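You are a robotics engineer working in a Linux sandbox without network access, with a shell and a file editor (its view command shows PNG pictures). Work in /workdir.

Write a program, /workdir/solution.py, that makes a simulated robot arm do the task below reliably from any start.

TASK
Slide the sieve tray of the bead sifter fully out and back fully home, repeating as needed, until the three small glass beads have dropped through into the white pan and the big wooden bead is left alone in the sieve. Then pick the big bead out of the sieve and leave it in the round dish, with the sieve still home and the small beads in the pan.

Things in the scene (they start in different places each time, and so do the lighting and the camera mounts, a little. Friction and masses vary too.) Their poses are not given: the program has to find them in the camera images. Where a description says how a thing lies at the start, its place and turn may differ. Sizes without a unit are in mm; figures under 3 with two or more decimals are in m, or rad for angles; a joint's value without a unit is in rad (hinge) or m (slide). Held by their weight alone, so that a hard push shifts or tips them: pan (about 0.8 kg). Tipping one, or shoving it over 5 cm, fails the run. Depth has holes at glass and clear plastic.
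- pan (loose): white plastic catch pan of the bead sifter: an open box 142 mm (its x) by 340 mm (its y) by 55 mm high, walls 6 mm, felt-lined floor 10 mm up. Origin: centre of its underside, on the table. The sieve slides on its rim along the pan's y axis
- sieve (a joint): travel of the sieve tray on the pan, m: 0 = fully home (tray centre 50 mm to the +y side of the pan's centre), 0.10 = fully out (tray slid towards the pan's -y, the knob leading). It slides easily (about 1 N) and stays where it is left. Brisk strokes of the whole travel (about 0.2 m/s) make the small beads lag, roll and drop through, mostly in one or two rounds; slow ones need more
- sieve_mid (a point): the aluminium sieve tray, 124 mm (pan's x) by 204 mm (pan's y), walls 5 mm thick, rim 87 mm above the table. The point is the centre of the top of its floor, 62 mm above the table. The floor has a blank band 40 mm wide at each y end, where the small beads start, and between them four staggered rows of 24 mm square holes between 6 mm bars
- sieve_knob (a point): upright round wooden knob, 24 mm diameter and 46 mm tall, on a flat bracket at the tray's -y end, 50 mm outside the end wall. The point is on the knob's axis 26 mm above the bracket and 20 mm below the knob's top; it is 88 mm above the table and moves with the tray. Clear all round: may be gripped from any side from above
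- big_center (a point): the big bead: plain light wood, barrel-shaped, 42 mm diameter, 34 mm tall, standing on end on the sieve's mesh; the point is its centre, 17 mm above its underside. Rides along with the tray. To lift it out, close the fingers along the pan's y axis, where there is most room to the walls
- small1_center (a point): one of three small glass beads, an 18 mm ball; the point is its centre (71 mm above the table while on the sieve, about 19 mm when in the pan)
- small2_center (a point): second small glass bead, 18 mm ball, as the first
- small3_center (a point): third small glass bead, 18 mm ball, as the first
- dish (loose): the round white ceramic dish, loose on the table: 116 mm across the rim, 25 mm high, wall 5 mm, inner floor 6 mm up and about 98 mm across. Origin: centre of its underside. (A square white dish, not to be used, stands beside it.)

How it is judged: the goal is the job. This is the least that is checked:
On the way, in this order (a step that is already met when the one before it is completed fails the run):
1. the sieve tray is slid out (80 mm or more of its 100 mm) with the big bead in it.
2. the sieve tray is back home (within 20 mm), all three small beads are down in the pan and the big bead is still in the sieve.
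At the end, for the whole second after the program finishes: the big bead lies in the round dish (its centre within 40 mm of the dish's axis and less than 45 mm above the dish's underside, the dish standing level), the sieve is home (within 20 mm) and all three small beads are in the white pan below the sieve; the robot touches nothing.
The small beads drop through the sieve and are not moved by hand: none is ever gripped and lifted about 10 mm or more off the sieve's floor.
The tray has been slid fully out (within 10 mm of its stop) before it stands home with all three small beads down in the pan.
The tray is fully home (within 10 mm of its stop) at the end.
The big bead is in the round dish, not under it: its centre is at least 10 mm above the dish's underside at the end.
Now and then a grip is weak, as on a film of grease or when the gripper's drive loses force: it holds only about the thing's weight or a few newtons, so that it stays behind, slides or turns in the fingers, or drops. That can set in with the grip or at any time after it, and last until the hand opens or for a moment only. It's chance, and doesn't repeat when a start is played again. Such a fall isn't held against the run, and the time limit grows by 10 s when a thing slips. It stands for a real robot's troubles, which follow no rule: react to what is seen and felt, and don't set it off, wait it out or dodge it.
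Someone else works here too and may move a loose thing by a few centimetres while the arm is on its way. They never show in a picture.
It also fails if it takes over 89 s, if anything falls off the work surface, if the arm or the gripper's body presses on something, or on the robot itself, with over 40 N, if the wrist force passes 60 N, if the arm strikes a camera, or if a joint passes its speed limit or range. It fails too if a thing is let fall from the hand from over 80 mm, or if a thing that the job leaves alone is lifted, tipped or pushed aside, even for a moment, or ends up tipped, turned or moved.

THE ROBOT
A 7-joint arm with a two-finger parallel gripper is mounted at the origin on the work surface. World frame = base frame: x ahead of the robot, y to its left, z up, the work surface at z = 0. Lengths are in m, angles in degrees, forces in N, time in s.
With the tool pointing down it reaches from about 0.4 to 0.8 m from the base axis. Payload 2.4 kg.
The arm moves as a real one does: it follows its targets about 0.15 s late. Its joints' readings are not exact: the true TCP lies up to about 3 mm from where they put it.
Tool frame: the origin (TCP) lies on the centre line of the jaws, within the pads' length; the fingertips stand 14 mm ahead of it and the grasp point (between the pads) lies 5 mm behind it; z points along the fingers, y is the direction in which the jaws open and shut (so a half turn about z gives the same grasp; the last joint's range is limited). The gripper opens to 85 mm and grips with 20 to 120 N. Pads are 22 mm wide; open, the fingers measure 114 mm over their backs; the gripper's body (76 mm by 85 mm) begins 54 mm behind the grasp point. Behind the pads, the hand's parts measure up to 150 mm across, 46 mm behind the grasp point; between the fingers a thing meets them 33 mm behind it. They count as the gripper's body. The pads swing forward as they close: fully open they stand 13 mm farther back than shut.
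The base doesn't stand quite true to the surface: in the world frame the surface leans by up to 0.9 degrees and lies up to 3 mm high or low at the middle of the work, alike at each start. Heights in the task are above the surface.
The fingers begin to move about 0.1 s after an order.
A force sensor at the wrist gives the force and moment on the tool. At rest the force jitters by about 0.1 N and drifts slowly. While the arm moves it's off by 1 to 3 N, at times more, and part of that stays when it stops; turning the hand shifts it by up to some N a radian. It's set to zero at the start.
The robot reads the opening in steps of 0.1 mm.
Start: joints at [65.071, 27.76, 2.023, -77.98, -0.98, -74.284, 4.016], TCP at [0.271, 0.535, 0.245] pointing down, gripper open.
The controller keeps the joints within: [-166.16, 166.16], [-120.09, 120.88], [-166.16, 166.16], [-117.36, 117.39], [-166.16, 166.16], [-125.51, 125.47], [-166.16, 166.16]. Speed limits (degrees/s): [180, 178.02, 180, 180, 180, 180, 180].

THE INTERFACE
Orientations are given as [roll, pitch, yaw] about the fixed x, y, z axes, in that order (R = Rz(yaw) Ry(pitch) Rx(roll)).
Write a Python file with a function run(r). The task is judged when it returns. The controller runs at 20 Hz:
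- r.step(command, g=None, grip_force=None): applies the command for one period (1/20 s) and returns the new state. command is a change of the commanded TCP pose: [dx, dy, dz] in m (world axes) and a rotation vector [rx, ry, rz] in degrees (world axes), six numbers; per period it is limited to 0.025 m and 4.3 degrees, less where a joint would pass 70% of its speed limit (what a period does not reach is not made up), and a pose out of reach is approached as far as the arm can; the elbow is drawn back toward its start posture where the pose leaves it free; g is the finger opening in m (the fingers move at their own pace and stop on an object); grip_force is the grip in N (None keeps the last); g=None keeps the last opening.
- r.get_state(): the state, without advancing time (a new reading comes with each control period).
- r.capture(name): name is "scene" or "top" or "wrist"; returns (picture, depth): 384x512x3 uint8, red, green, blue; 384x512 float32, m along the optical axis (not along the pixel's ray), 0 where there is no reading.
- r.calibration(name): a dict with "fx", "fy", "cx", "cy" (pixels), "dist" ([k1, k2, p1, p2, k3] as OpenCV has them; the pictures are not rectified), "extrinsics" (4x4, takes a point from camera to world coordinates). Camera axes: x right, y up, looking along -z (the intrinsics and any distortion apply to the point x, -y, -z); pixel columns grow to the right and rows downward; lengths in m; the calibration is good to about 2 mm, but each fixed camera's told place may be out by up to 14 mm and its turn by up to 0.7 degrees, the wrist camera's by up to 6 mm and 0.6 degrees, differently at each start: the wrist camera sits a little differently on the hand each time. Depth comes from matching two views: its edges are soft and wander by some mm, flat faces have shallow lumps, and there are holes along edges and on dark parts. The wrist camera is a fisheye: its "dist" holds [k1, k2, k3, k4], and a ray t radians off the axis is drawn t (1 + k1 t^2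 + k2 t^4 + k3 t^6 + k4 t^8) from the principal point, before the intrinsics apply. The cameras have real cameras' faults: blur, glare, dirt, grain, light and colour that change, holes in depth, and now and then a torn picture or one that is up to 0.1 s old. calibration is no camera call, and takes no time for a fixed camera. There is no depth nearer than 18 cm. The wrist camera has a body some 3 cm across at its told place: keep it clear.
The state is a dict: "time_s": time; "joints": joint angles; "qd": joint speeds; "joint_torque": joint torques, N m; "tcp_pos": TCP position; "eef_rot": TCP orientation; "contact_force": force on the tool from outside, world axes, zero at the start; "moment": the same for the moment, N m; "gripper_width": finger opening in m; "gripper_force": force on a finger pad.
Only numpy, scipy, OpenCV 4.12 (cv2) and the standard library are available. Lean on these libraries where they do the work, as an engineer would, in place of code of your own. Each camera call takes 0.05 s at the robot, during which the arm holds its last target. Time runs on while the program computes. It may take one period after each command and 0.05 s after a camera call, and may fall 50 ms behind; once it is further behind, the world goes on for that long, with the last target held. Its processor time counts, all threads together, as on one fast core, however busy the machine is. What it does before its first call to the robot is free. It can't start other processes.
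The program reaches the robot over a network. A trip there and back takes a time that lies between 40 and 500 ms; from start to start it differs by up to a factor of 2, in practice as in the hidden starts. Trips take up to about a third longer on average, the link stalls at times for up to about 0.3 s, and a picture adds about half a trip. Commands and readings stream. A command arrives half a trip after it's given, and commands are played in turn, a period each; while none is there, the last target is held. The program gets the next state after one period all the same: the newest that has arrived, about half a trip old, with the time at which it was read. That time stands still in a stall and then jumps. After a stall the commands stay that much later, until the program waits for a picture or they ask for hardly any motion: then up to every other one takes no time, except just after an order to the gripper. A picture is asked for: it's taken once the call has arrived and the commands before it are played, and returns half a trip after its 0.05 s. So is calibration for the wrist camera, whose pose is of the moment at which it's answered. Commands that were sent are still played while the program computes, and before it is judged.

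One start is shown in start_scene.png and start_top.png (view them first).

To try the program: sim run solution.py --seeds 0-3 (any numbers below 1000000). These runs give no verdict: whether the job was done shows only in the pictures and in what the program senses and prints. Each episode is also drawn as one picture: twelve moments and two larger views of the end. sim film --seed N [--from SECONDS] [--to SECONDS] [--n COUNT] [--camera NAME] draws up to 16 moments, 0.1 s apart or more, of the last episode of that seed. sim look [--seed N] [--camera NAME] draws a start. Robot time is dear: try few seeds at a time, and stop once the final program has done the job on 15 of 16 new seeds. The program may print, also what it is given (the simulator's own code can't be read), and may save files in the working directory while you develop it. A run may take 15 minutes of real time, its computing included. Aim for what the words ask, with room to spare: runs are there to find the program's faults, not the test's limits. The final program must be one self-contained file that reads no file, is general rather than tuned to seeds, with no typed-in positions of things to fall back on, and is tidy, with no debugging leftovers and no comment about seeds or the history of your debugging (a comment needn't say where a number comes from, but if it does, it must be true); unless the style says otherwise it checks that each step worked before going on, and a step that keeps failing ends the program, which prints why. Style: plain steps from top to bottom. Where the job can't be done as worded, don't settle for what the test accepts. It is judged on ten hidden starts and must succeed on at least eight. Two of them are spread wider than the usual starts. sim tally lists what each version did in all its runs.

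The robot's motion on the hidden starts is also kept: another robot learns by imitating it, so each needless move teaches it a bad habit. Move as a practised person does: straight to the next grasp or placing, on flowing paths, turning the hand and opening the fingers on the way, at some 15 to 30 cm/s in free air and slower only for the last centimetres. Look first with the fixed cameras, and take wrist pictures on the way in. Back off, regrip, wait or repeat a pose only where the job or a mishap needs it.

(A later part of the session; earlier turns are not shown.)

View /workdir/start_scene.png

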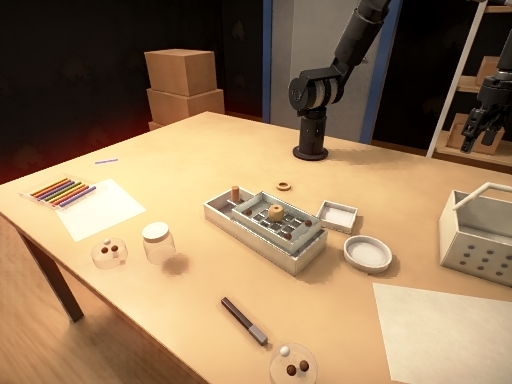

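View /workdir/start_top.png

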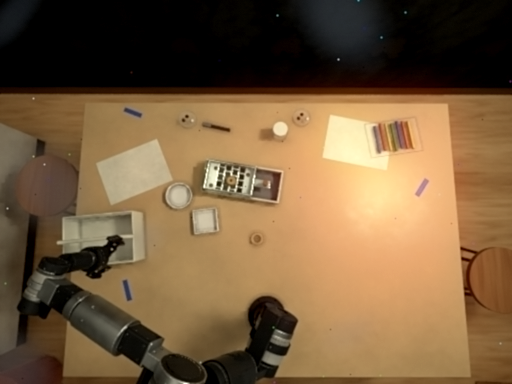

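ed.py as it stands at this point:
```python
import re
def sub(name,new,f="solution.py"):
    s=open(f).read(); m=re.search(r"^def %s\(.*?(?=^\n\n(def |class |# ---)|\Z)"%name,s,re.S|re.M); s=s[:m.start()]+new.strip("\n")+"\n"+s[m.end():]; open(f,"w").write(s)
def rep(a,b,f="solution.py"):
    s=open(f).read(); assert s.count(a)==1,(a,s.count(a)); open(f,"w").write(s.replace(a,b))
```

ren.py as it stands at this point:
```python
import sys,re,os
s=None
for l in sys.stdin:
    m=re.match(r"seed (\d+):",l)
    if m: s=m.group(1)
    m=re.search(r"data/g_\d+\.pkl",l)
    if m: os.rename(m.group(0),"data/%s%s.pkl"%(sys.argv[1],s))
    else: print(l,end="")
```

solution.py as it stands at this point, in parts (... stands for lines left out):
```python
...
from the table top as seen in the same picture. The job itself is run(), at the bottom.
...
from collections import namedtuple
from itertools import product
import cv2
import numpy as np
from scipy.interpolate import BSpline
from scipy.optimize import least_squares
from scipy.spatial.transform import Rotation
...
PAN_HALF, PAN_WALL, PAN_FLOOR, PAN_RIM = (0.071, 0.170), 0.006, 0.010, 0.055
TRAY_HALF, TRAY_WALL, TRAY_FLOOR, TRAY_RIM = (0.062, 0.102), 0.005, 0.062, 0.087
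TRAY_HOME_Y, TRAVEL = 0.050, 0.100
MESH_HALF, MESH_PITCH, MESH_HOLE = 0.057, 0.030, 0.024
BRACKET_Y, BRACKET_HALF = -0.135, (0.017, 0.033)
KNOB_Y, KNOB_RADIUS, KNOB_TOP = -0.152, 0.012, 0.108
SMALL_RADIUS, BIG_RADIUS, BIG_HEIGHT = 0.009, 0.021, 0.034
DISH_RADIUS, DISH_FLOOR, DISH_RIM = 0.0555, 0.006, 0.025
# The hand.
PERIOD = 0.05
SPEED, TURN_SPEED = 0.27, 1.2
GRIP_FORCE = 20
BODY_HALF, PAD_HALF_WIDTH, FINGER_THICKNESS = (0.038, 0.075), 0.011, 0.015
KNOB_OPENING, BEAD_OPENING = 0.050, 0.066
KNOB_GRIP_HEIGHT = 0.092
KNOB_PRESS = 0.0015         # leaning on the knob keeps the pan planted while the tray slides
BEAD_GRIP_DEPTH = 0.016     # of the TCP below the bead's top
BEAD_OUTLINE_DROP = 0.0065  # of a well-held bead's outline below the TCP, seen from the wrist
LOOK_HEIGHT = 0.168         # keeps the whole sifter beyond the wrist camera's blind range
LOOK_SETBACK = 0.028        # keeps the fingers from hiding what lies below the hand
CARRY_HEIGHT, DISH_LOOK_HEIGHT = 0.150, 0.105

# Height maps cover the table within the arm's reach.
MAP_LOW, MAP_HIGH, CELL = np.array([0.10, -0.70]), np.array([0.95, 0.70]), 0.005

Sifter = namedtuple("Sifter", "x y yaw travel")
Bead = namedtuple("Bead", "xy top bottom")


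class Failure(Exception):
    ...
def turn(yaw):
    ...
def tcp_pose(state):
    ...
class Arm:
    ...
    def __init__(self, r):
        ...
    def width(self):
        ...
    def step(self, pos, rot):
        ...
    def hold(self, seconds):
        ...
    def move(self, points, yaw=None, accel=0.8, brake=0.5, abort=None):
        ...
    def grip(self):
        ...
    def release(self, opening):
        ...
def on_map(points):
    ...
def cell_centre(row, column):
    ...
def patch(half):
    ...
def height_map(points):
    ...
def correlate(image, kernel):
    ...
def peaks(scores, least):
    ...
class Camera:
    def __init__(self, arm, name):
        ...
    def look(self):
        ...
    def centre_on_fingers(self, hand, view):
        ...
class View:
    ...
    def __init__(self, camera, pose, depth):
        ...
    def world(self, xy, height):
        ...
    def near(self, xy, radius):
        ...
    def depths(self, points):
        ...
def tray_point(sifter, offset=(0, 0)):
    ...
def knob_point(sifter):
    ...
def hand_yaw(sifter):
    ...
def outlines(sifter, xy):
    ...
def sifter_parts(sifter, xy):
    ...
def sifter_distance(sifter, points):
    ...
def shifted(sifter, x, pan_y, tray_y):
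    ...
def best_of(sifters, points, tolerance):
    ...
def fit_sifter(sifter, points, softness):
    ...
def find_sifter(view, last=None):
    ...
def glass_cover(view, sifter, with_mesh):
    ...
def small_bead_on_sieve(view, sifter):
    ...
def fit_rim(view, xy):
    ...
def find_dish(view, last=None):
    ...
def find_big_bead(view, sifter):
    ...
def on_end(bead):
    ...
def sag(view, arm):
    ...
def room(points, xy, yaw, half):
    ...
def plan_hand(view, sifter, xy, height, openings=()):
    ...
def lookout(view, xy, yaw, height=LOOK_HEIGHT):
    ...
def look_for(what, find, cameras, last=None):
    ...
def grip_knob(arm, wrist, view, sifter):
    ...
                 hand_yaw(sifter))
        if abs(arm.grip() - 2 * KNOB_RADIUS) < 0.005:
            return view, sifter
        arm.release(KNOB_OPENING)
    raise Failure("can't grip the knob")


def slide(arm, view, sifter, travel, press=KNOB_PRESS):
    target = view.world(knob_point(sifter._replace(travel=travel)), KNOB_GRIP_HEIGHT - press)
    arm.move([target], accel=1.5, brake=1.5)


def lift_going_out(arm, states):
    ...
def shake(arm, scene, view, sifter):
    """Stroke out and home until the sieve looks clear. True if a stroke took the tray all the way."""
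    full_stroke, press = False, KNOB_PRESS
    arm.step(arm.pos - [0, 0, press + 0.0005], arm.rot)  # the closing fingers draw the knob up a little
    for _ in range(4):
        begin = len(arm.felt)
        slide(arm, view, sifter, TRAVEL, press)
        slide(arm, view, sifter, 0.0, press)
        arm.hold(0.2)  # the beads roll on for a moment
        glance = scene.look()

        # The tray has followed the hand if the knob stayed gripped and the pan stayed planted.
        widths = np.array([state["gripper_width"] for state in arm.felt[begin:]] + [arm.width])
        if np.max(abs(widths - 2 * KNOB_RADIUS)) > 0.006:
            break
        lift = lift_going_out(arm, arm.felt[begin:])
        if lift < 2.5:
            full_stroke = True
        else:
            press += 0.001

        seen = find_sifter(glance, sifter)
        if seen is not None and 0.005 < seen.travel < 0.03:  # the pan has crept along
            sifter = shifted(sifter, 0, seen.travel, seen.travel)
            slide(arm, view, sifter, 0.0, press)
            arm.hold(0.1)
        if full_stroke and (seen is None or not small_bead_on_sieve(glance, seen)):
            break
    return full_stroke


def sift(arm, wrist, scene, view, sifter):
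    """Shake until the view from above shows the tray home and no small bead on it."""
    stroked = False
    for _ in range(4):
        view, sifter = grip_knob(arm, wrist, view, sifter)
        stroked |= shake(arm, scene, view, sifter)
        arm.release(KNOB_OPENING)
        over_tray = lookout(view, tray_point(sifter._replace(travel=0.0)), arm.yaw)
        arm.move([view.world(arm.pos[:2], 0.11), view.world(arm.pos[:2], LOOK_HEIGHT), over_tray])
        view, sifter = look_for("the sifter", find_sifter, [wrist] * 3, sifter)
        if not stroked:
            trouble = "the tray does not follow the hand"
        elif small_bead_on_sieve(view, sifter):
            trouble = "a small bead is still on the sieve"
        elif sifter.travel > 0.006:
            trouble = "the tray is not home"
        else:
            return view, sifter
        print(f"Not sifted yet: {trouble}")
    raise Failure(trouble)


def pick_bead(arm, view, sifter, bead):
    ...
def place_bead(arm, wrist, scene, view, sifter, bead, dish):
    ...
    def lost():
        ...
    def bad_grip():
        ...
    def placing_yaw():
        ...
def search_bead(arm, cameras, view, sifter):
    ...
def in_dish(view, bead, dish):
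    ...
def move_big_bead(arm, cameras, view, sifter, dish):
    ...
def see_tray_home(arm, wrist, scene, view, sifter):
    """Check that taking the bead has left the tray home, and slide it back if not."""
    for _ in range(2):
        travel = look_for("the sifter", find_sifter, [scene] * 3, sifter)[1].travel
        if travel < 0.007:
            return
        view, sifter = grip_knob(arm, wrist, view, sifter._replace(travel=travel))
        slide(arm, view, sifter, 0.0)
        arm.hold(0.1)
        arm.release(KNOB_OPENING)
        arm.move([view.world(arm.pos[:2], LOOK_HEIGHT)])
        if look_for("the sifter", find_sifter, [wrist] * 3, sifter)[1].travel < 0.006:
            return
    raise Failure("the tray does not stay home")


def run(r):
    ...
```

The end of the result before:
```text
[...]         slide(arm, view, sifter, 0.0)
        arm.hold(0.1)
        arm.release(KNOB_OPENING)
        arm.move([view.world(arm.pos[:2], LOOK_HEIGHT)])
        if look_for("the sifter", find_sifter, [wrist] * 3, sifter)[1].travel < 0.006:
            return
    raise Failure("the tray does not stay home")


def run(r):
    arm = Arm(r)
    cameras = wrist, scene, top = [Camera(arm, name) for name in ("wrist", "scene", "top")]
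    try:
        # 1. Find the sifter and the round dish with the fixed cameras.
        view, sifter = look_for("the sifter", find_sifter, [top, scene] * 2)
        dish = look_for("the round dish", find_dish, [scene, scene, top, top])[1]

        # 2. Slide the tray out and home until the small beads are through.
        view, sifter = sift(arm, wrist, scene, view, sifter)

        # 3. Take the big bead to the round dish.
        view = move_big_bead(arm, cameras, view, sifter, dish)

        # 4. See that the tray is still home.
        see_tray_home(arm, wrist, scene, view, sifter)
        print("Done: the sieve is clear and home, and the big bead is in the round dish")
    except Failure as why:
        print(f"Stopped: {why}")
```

```bash
cd /workdir; python3 - <<'E'
from ed import *
rep("0.005 < seen.travel < 0.03","HOME_FROM_AFAR < seen.travel < 0.03")
rep("if travel < 0.007:","if travel < HOME_FROM_AFAR:")
rep("sifter.travel > 0.006","sifter.travel > HOME_FROM_ABOVE")
rep(".travel < 0.006",".travel < HOME_FROM_ABOVE")
rep("# Height maps cover","# The travel that still counts as home, as read by the wrist camera and by the coarser scene camera.\nHOME_FROM_ABOVE, HOME_FROM_AFAR = 0.006, 0.009\n\n# Height maps cover")
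E
sim run solution.py --seeds 100-107
```

```text
seed 100: ran (19.51 s, 0.42 s of it while the program computed)
  peaks (forces smoothed over 0.04 s; joint_speed as a share of its limit): {'wrist_N': 14.34, 'joint_speed': 0.18}
  printed:
    Done: the sieve is clear and home, and the big bead is in the round dish
seed 101: ran (19.26 s, 0.49 s of it while the program computed)
  peaks (forces smoothed over 0.04 s; joint_speed as a share of its limit): {'wrist_N': 13.77, 'joint_speed': 0.21}
  printed:
    Done: the sieve is clear and home, and the big bead is in the round dish
seed 102: ran (20.36 s, 0.5 s of it while the program computed)
  peaks (forces smoothed over 0.04 s; joint_speed as a share of its limit): {'wrist_N': 19.92, 'joint_speed': 0.2}; upsets: ['dish was moved 26 mm at 2.6 s']
  printed:
    Done: the sieve is clear and home, and the big bead is in the round dish
seed 103: ran (20.3 s, 0.52 s of it while the program computed)
  peaks (forces smoothed over 0.04 s; joint_speed as a share of its limit): {'wrist_N': 9.81, 'joint_speed': 0.21}; upsets: ['dish was moved 18 mm at 3.0 s']
  printed:
    Done: the sieve is clear and home, and the big bead is in the round dish
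seed 104: ran (18.82 s, 0.56 s of it while the program computed)
  peaks (forces smoothed over 0.04 s; joint_speed as a share of its limit): {'wrist_N': 14.62, 'joint_speed': 0.2}
  printed:
    Done: the sieve is clear and home, and the big bead is in the round dish
seed 105: ran (19.34 s, 0.47 s of it while the program computed)
  peaks (forces smoothed over 0.04 s; joint_speed as a share of its limit): {'wrist_N': 20.54, 'joint_speed': 0.16}; upsets: ['dish was moved 29 mm at 13.4 s']
  printed:
    Done: the sieve is clear and home, and the big bead is in the round dish
seed 106: ran (22.01 s, 0.46 s of it while the program computed)
  peaks (forces smoothed over 0.04 s; joint_speed as a share of its limit): {'wrist_N': 10.42, 'joint_speed': 0.18}
  printed:
    Done: the sieve is clear and home, and the big bead is in the round dish
seed 107: ran (20.35 s, 0.49 s of it while the program computed)
  peaks (forces smoothed over 0.04 s; joint_speed as a share of its limit): {'wrist_N': 13.03, 'joint_speed': 0.19}
  printed:
    Done: the sieve is clear and home, and the big bead is in the round dish
seed 100 drawn, picture: /workdir/pics/film_43_100.png
seed 101 drawn, picture: /workdir/pics/film_43_101.png
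seed 102 drawn, picture: /workdir/pics/film_43_102.png
seed 103 drawn, picture: /workdir/pics/film_43_103.png
seed 104 drawn, picture: /workdir/pics/film_43_104.png
seed 105 drawn, picture: /workdir/pics/film_43_105.png
seed 106 drawn, picture: /workdir/pics/film_43_106.png
seed 107 drawn, picture: /workdir/pics/film_43_107.png
8 run
```

```bash
cd /workdir; sim run solution.py --seeds 108-115 | grep -v drawn; python3 - <<'E'
import cv2,glob,numpy as np
R=[]
for k in range(100,116):
    im=cv2.imread(glob.glob(f"pics/film_*_{k}.png")[-1]);a=im[750:1020,220:600].copy();b=cv2.resize(im[810:990,780:1020],(360,270));cv2.putText(a,str(k),(5,20),0,.7,(0,0,255),2);R.append(np.hstack([a,b]))
for j in(0,1): cv2.imwrite(f"pics/end{j}.png",cv2.resize(np.vstack([np.hstack(R[i:i+2]) for i in range(8*j,8*j+8,2)]),None,fx=1.3,fy=1.3))
E
```

View /workdir/pics/end0.png

View /workdir/pics/end1.png

```text
seed 108: ran (20.72 s, 0.53 s of it while the program computed)
  peaks (forces smoothed over 0.04 s; joint_speed as a share of its limit): {'wrist_N': 12.36, 'joint_speed': 0.18}; upsets: ['dish was moved 27 mm at 14.6 s']
  printed:
    Done: the sieve is clear and home, and the big bead is in the round dish
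seed 109: ran (20.44 s, 0.52 s of it while the program computed)
  peaks (forces smoothed over 0.04 s; joint_speed as a share of its limit): {'wrist_N': 23.13, 'joint_speed': 0.2}
  printed:
    Done: the sieve is clear and home, and the big bead is in the round dish
seed 110: ran (18.21 s, 0.48 s of it while the program computed)
  peaks (forces smoothed over 0.04 s; joint_speed as a share of its limit): {'wrist_N': 16.96, 'joint_speed': 0.18}
  printed:
    Done: the sieve is clear and home, and the big bead is in the round dish
seed 111: ran (20.02 s, 0.51 s of it while the program computed)
  peaks (forces smoothed over 0.04 s; joint_speed as a share of its limit): {'wrist_N': 14.85, 'joint_speed': 0.21}
  printed:
    Done: the sieve is clear and home, and the big bead is in the round dish
seed 112: ran (22.26 s, 0.54 s of it while the program computed)
  peaks (forces smoothed over 0.04 s; joint_speed as a share of its limit): {'wrist_N': 36.08, 'joint_speed': 0.2}
  printed:
    Done: the sieve is clear and home, and the big bead is in the round dish
seed 113: ran (20.85 s, 0.45 s of it while the program computed)
  peaks (forces smoothed over 0.04 s; joint_speed as a share of its limit): {'wrist_N': 11.75, 'joint_speed': 0.18}
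  printed:
    Done: the sieve is clear and home, and the big bead is in the round dish
seed 114: ran (20.27 s, 0.47 s of it while the program computed)
  peaks (forces smoothed over 0.04 s; joint_speed as a share of its limit): {'wrist_N': 12.7, 'joint_speed': 0.22}
  printed:
    Done: the sieve is clear and home, and the big bead is in the round dish
seed 115: ran (21.44 s, 0.43 s of it while the program computed)
  peaks (forces smoothed over 0.04 s; joint_speed as a share of its limit): {'wrist_N': 10.57, 'joint_speed': 0.19}
  printed:
    Done: the sieve is clear and home, and the big bead is in the round dish
8 run
```

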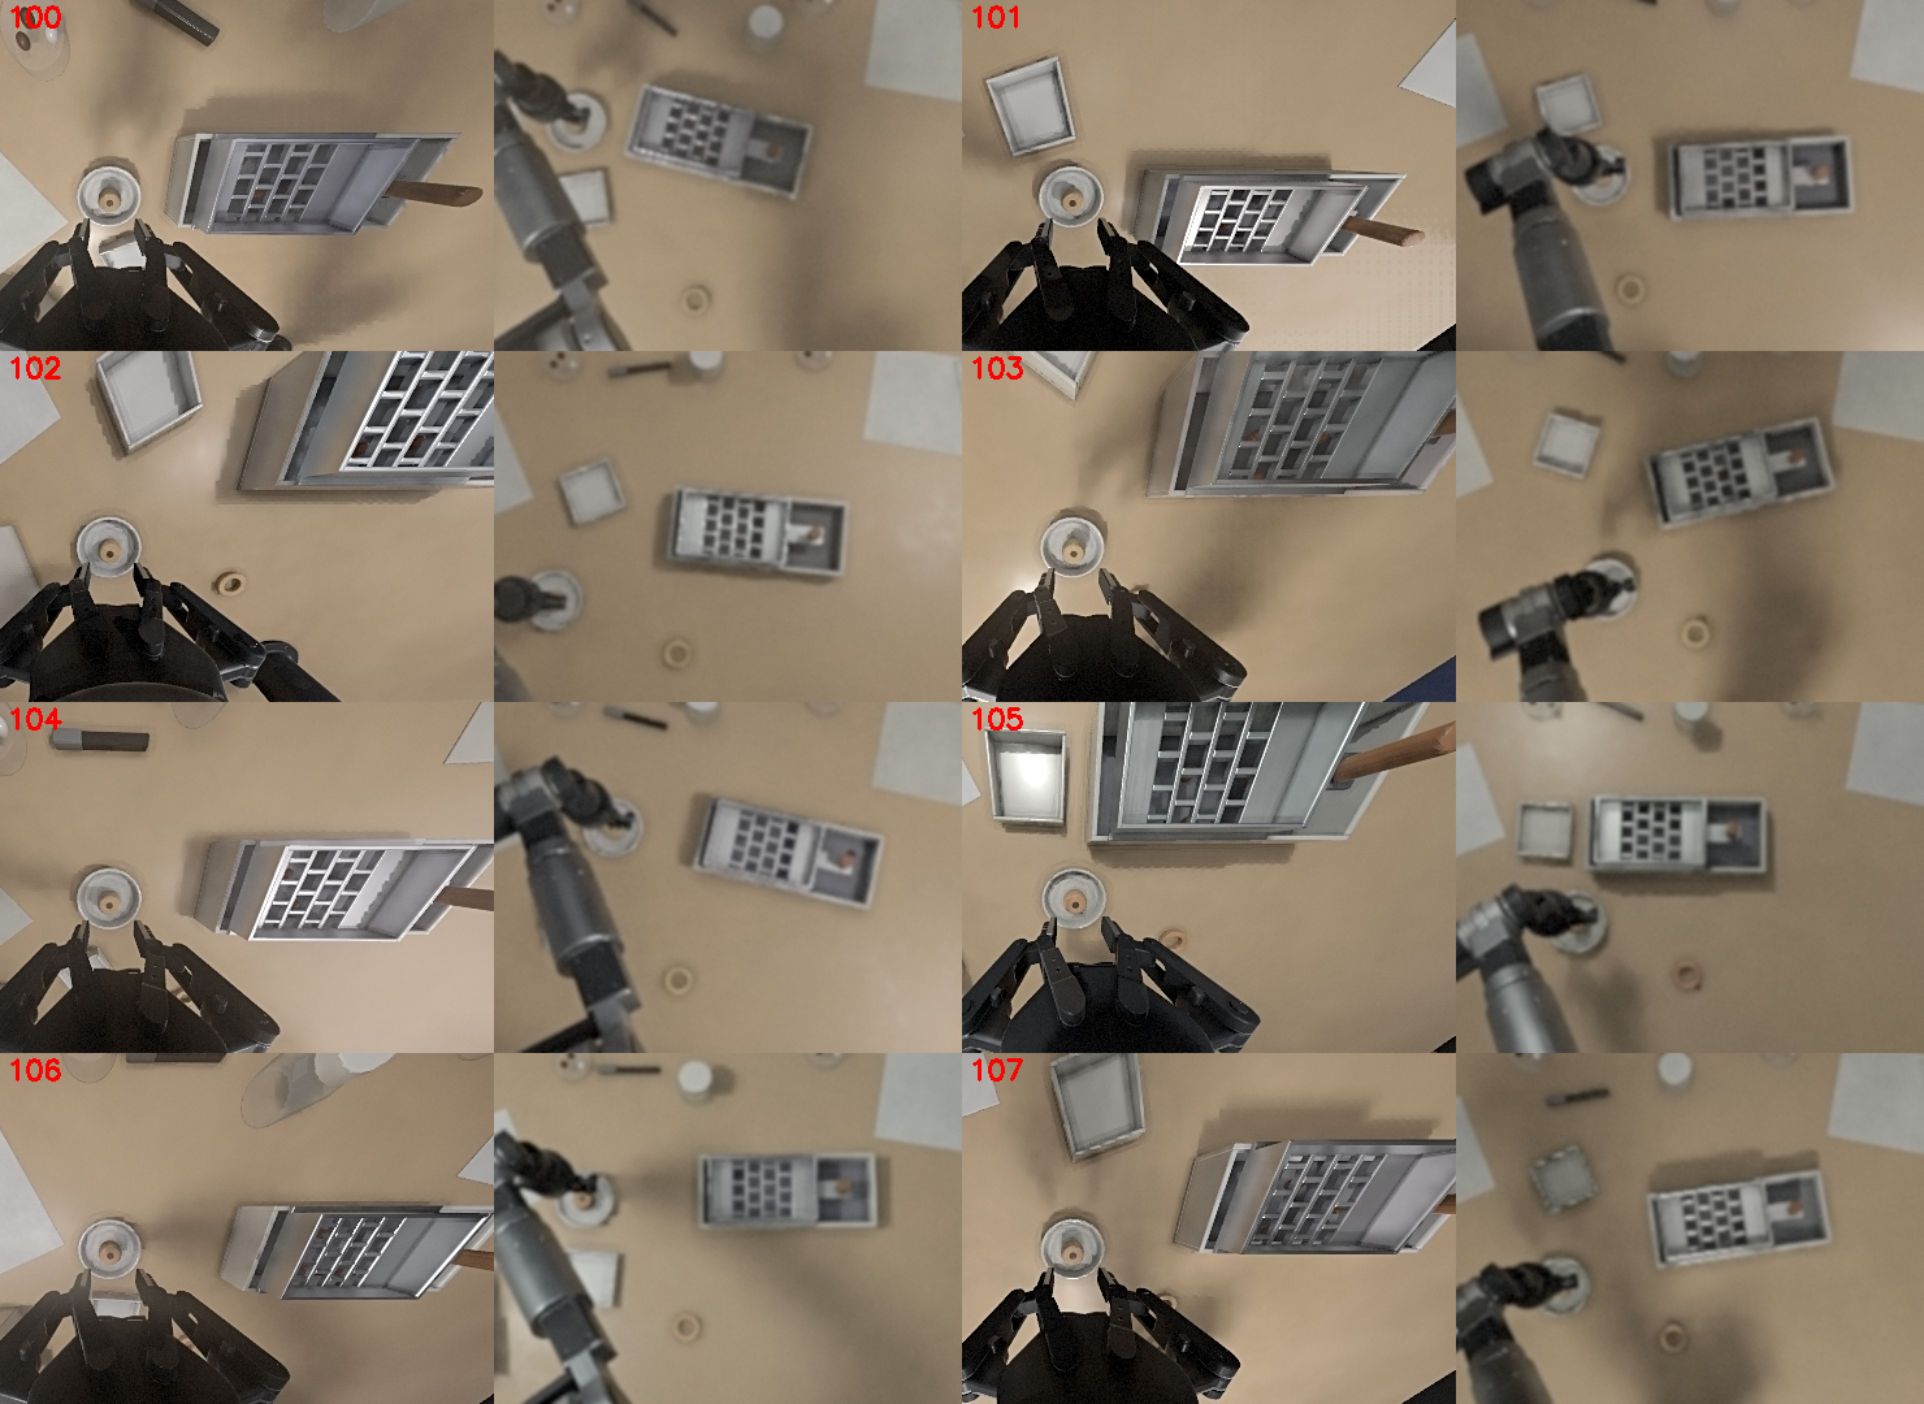

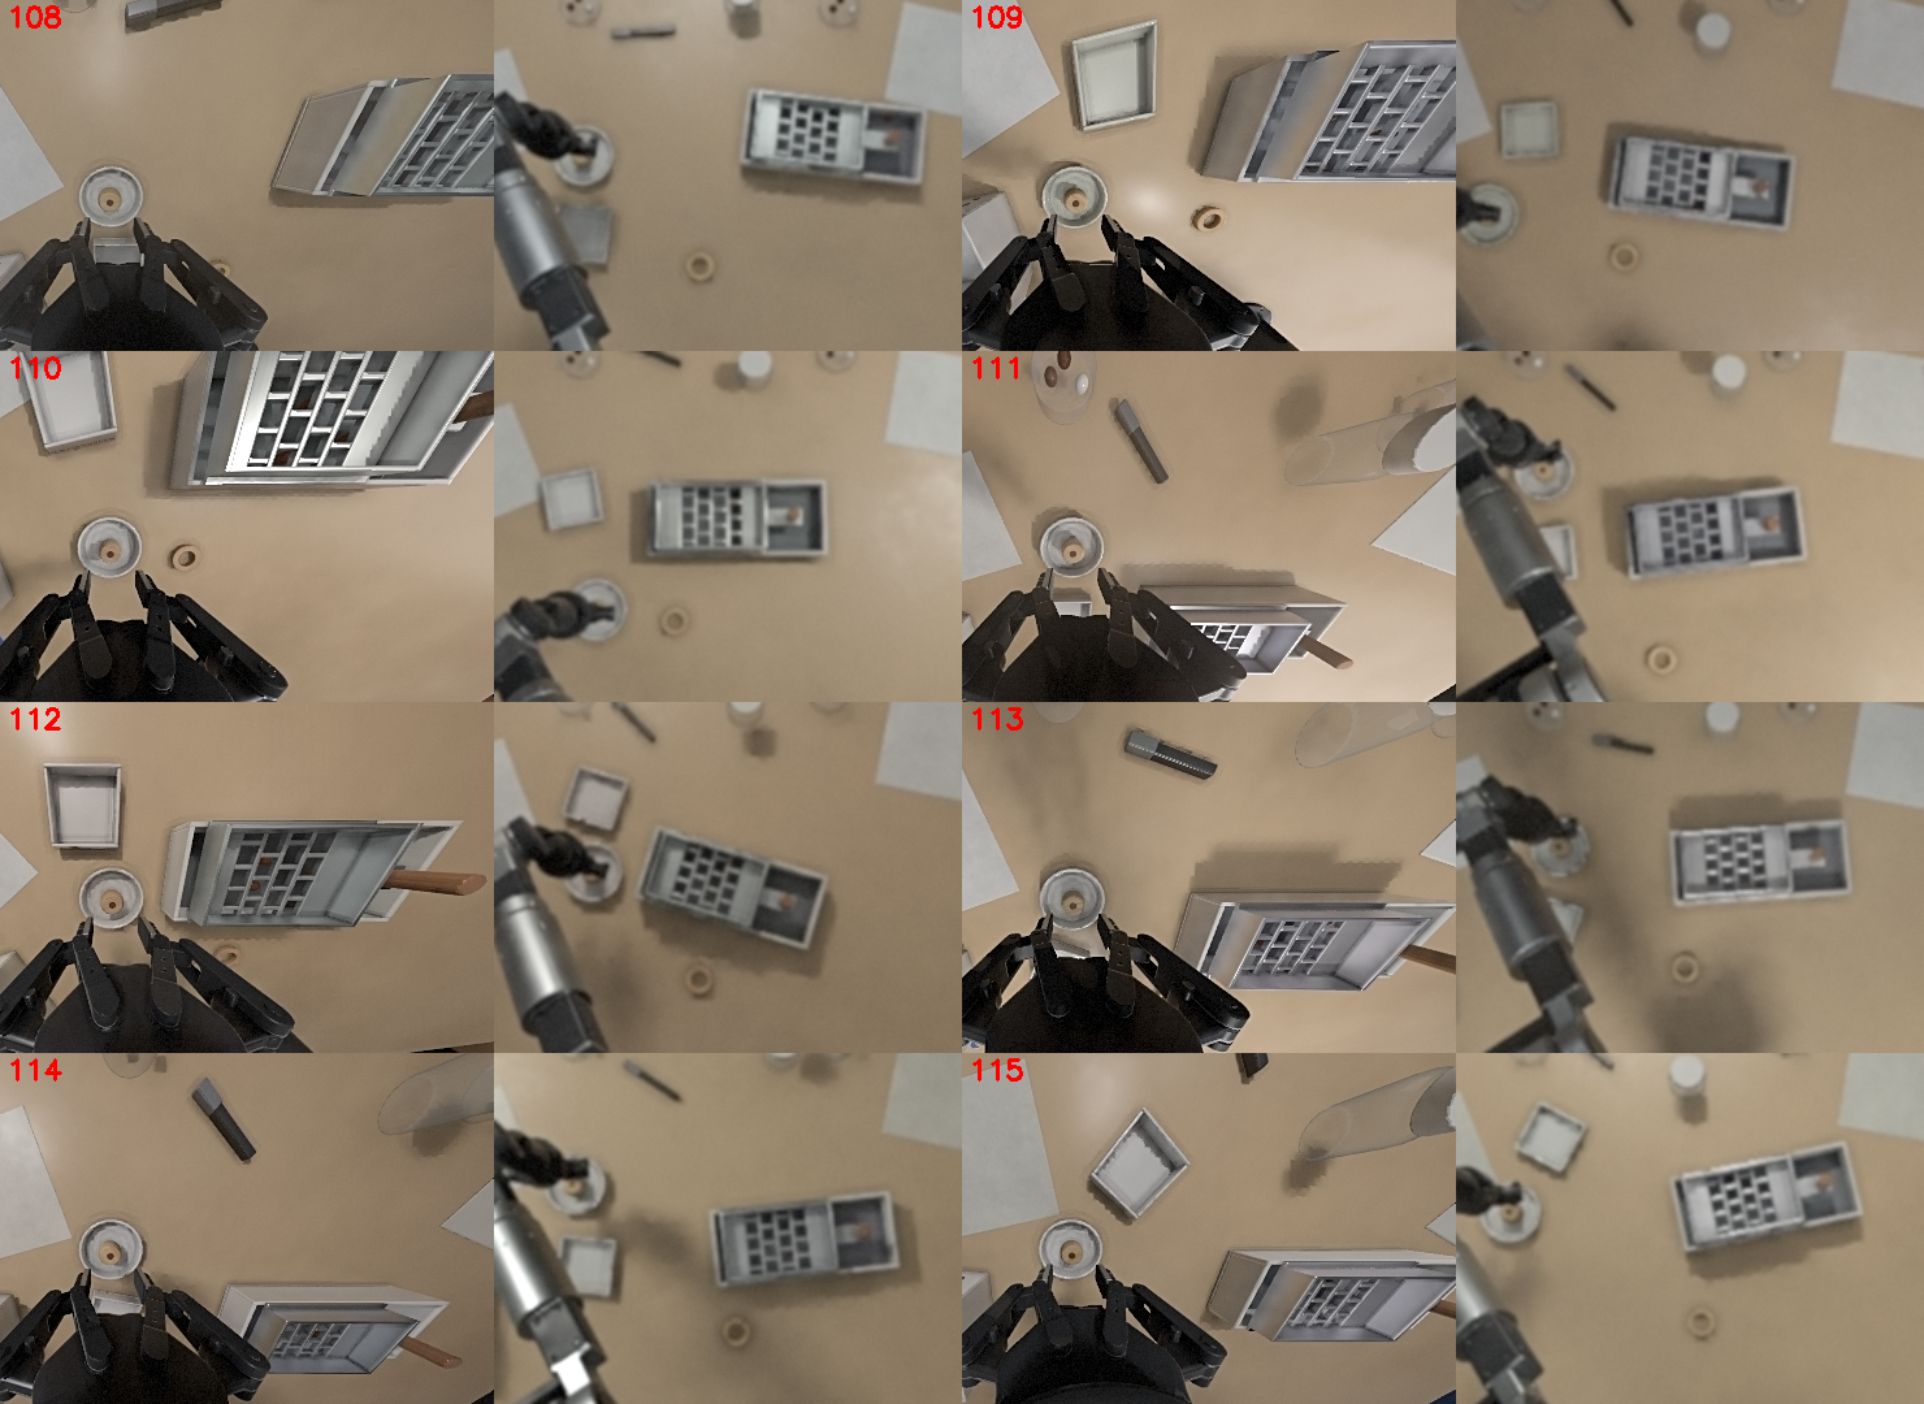

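```bash
cd /workdir; python3 mkdev.py; sim run dev.py --seeds 112 | python3 ren.py d | grep -vE " rim |plan_hand"; python3 - <<'E'
import pickle,numpy as np
S=[s for c,g,s in pickle.load(open("data/d112.pkl","rb"))["steps"]];s=max(S,key=lambda s:np.linalg.norm(s["contact_force"]));print(s["time_s"],s["contact_force"],s["gripper_width"])
E
sim tally | tail -8; grep -nE "seed|open\(|LOG" solution.py
```

```text
seed 112: ran (20.0 s, 0.47 s of it while the program computed)
  peaks (forces smoothed over 0.04 s; joint_speed as a share of its limit): {'wrist_N': 36.08, 'joint_speed': 0.19}
  printed:
    0.9 find_sifter top [ 0.4699  0.0485 -0.2676 -0.0007]
    1.5 find_dish scene [0.5105 0.3016]
    5.1 find_sifter wrist [ 0.4696  0.0315 -0.2853 -0.0006]
    6.5 grip 0.0232 [ 0.4411 -0.0658  0.0921]
    8.6    lift -25.5 [ 8.  9.  9.  9. 20. 31. 35. 34. 28. 25. 21. 23. 30. 24. 21.]
    8.6 find_sifter scene [ 0.4805  0.0294 -0.2805 -0.0015]
    8.6 glass_cover scene 0.7857142857142857
    8.6 shake  True
    11.0 find_sifter wrist [ 0.4708  0.0314 -0.281   0.0026]
    11.0 glass_cover wrist 0.3333333333333333
    11.0 find_big_bead wrist [0.5083 0.0667 0.0969 0.0612]
    11.0 find_dish wrist [0.5003 0.3019]
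    12.6 grip 0.0413 [0.5083 0.0667 0.0797]
    14.9 find_dish wrist [0.4999 0.3035]
    14.9 sag wrist 0.0
    17.9 find_big_bead wrist [0.5005 0.3021 0.0405 0.0058]
    18.5 find_sifter scene [ 0.4799  0.0293 -0.2835  0.0014]
    Done: the sieve is clear and home, and the big bead is in the round dish
seed 112 drawn, picture: /workdir/pics/film_52_112.png
1 run
7.175 [-7.46579206  4.66842434 36.71782442] 0.023236
version 4, dev.py: 4 runs, on seeds 0-3; peak wrist force 13 N, highest fall 44 mm, largest shift of a thing to be left alone 0 mm
version 5, dev.py: 3 runs, on seeds 2-4; peak wrist force 50 N, highest fall 48 mm, largest shift of a thing to be left alone 0 mm
version 6, dev.py: 4 runs, on seeds 20-23; peak wrist force 32 N, highest fall 57 mm, largest shift of a thing to be left alone 0 mm
version 7, dev.py: 4 runs, on seeds 22-25; peak wrist force 25 N, highest fall 98 mm, largest shift of a thing to be left alone 0 mm
version 8, dev.py: 3 runs, on seeds 26-28; peak wrist force 29 N, highest fall 50 mm, largest shift of a thing to be left alone 0 mm
version 9, dev.py: 2 runs, on seeds 25-26; peak wrist force 16 N, highest fall 39 mm, largest shift of a thing to be left alone 0 mm
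version 10, solution.py as it stands: 16 runs, on seeds 100-115; peak wrist force 36 N, highest fall 58 mm, largest shift of a thing to be left alone 0 mm
version 11, dev.py: 1 runs, on seeds 112; peak wrist force 36 N, highest fall 45 mm, largest shift of a thing to be left alone 0 mm
```

```bash
cd /workdir; python3 - <<'E'
from ed import *
rep("KNOB_PRESS = 0.0015         # leaning on the knob keeps the pan planted while the tray slides\n","")
rep('''def slide(arm, view, sifter, travel, press=KNOB_PRESS):''','''def knob_press(sifter):
    """How far to lean on the knob to keep the pan planted. The arm gives more at a longer reach."""
    return 0.0015 * (np.linalg.norm(knob_point(sifter)) / 0.6) ** 2


def slide(arm, view, sifter, travel, press):''')
rep("False, KNOB_PRESS","False, knob_press(sifter)")
rep("press + 0.0005]","1.3 * press]")
rep("slide(arm, view, sifter, 0.0)\n","slide(arm, view, sifter, 0.0, knob_press(sifter))\n")
E
grep -c KNOB_PRESS solution.py; python3 mkdev.py; for s in 112 4; do sim run dev.py --seeds $s | python3 ren.py d | grep -E "peaks|lift|Done|Stop|Err"; done
```

```text
0
  peaks (forces smoothed over 0.04 s; joint_speed as a share of its limit): {'wrist_N': 27.33, 'joint_speed': 0.19}
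    8.6    lift -18.1 [ 8.  8.  8.  8. 10. 21. 28. 25. 21. 18. 15. 16. 23. 18. 14.]
    Done: the sieve is clear and home, and the big bead is in the round dish
  peaks (forces smoothed over 0.04 s; joint_speed as a share of its limit): {'wrist_N': 11.22, 'joint_speed': 0.18}
    9.8    lift -1.6 [-2. -3. -4. -5. -2.  5. 10.  2.  1.  2.  4.  9.  9.  9.  8.]
    Done: the sieve is clear and home, and the big bead is in the round dish
```

```bash
cd /workdir; sim run solution.py --seeds 200-215 | grep -vE "drawn|printed:" | sed 's/(forces.*limit)//'; sim tally | tail -1; python3 - <<'E'
import cv2,glob,numpy as np
R=[]
for k in range(200,216):
    im=cv2.imread(glob.glob(f"pics/film_*_{k}.png")[-1]);a=im[800:1000,230:400].copy();b=cv2.resize(im[820:970,790:1030],(320,200));cv2.putText(a,str(k),(5,20),0,.7,(0,0,255),2);R.append(np.hstack([a,b]))
cv2.imwrite("pics/end0.png",np.vstack([np.hstack(R[i:i+4]) for i in range(0,16,4)]))
E
```

View /workdir/pics/end0.png

```text
seed 200: ran (19.11 s, 0.46 s of it while the program computed)
  peaks : {'wrist_N': 33.66, 'joint_speed': 0.2}
    Done: the sieve is clear and home, and the big bead is in the round dish
seed 201: ran (20.87 s, 0.47 s of it while the program computed)
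  peaks : {'wrist_N': 10.14, 'joint_speed': 0.17}
    Done: the sieve is clear and home, and the big bead is in the round dish
seed 202: ran (18.43 s, 0.48 s of it while the program computed)
  peaks : {'wrist_N': 13.74, 'joint_speed': 0.18}
    Done: the sieve is clear and home, and the big bead is in the round dish
seed 203: ran (19.38 s, 0.47 s of it while the program computed)
  peaks : {'wrist_N': 13.96, 'joint_speed': 0.17}; upsets: ['dish was moved 23 mm at 13.7 s']
    Done: the sieve is clear and home, and the big bead is in the round dish
seed 204: ran (21.37 s, 0.47 s of it while the program computed)
  peaks : {'wrist_N': 13.27, 'joint_speed': 0.17}
    Done: the sieve is clear and home, and the big bead is in the round dish
seed 205: ran (19.87 s, 0.46 s of it while the program computed)
  peaks : {'wrist_N': 21.88, 'joint_speed': 0.19}; upsets: ['dish was moved 21 mm at 13.9 s']
    Done: the sieve is clear and home, and the big bead is in the round dish
seed 206: ran (20.62 s, 0.46 s of it while the program computed)
  peaks : {'wrist_N': 10.62, 'joint_speed': 0.19}; upsets: ['dish was moved 22 mm at 14.8 s']
    Done: the sieve is clear and home, and the big bead is in the round dish
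seed 207: ran (20.36 s, 0.48 s of it while the program computed)
  peaks : {'wrist_N': 9.22, 'joint_speed': 0.22}; upsets: ['dish was moved 16 mm at 2.5 s']
    Done: the sieve is clear and home, and the big bead is in the round dish
seed 208: ran (20.09 s, 0.52 s of it while the program computed)
  peaks : {'wrist_N': 10.98, 'joint_speed': 0.16}
    Done: the sieve is clear and home, and the big bead is in the round dish
seed 209: ran (19.94 s, 0.47 s of it while the program computed)
  peaks : {'wrist_N': 11.26, 'joint_speed': 0.17}
    Done: the sieve is clear and home, and the big bead is in the round dish
seed 210: ran (19.29 s, 0.48 s of it while the program computed)
  peaks : {'wrist_N': 16.0, 'joint_speed': 0.16}; upsets: ['dish was moved 23 mm at 13.3 s']
    Done: the sieve is clear and home, and the big bead is in the round dish
seed 211: ran (20.85 s, 0.5 s of it while the program computed)
  peaks : {'wrist_N': 9.23, 'joint_speed': 0.18}; upsets: ['dish was moved 22 mm at 14.9 s']
    Done: the sieve is clear and home, and the big bead is in the round dish
seed 212: ran (21.27 s, 0.52 s of it while the program computed)
  peaks : {'wrist_N': 12.34, 'joint_speed': 0.17}
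    Done: the sieve is clear and home, and the big bead is in the round dish
seed 213: ran (20.23 s, 0.44 s of it while the program computed)
  peaks : {'wrist_N': 13.37, 'joint_speed': 0.18}
    Done: the sieve is clear and home, and the big bead is in the round dish
seed 214: ran (21.64 s, 0.47 s of it while the program computed)
  peaks : {'wrist_N': 9.88, 'joint_speed': 0.2}; upsets: ['dish was moved 24 mm at 15.4 s']
    Done: the sieve is clear and home, and the big bead is in the round dish
seed 215: ran (19.87 s, 0.48 s of it while the program computed)
  peaks : {'wrist_N': 13.13, 'joint_speed': 0.17}; upsets: ['dish was moved 25 mm at 13.6 s']
    Done: the sieve is clear and home, and the big bead is in the round dish
16 run
version 13, solution.py as it stands: 16 runs, on seeds 200-215; peak wrist force 34 N, highest fall 53 mm, largest shift of a thing to be left alone 0 mm
```

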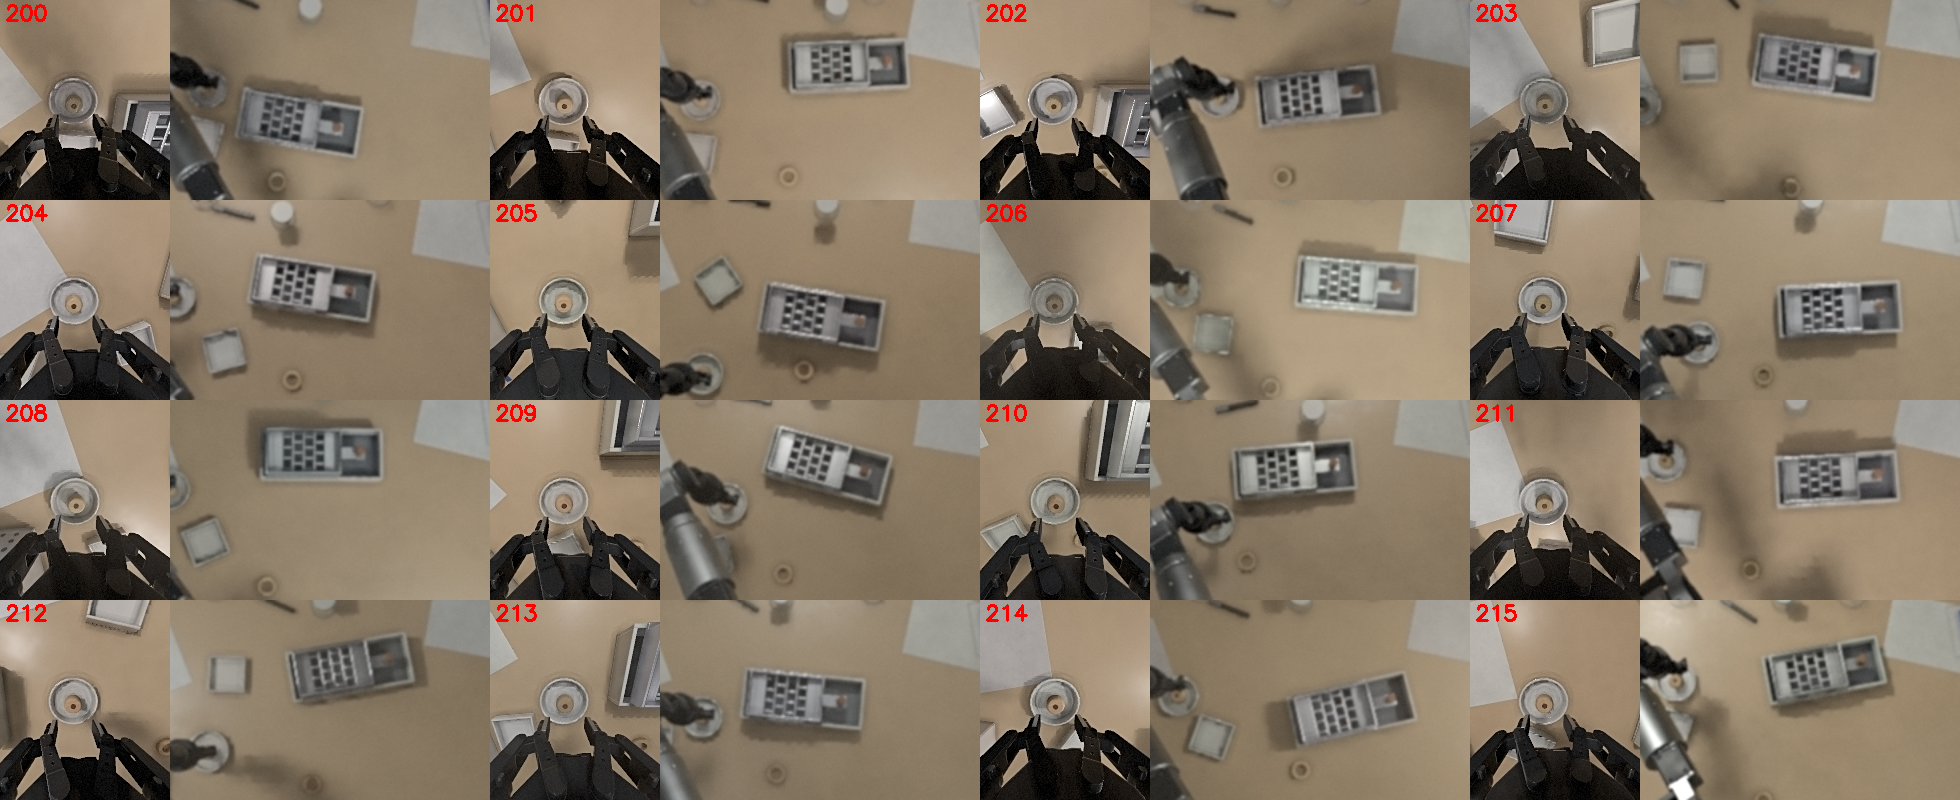

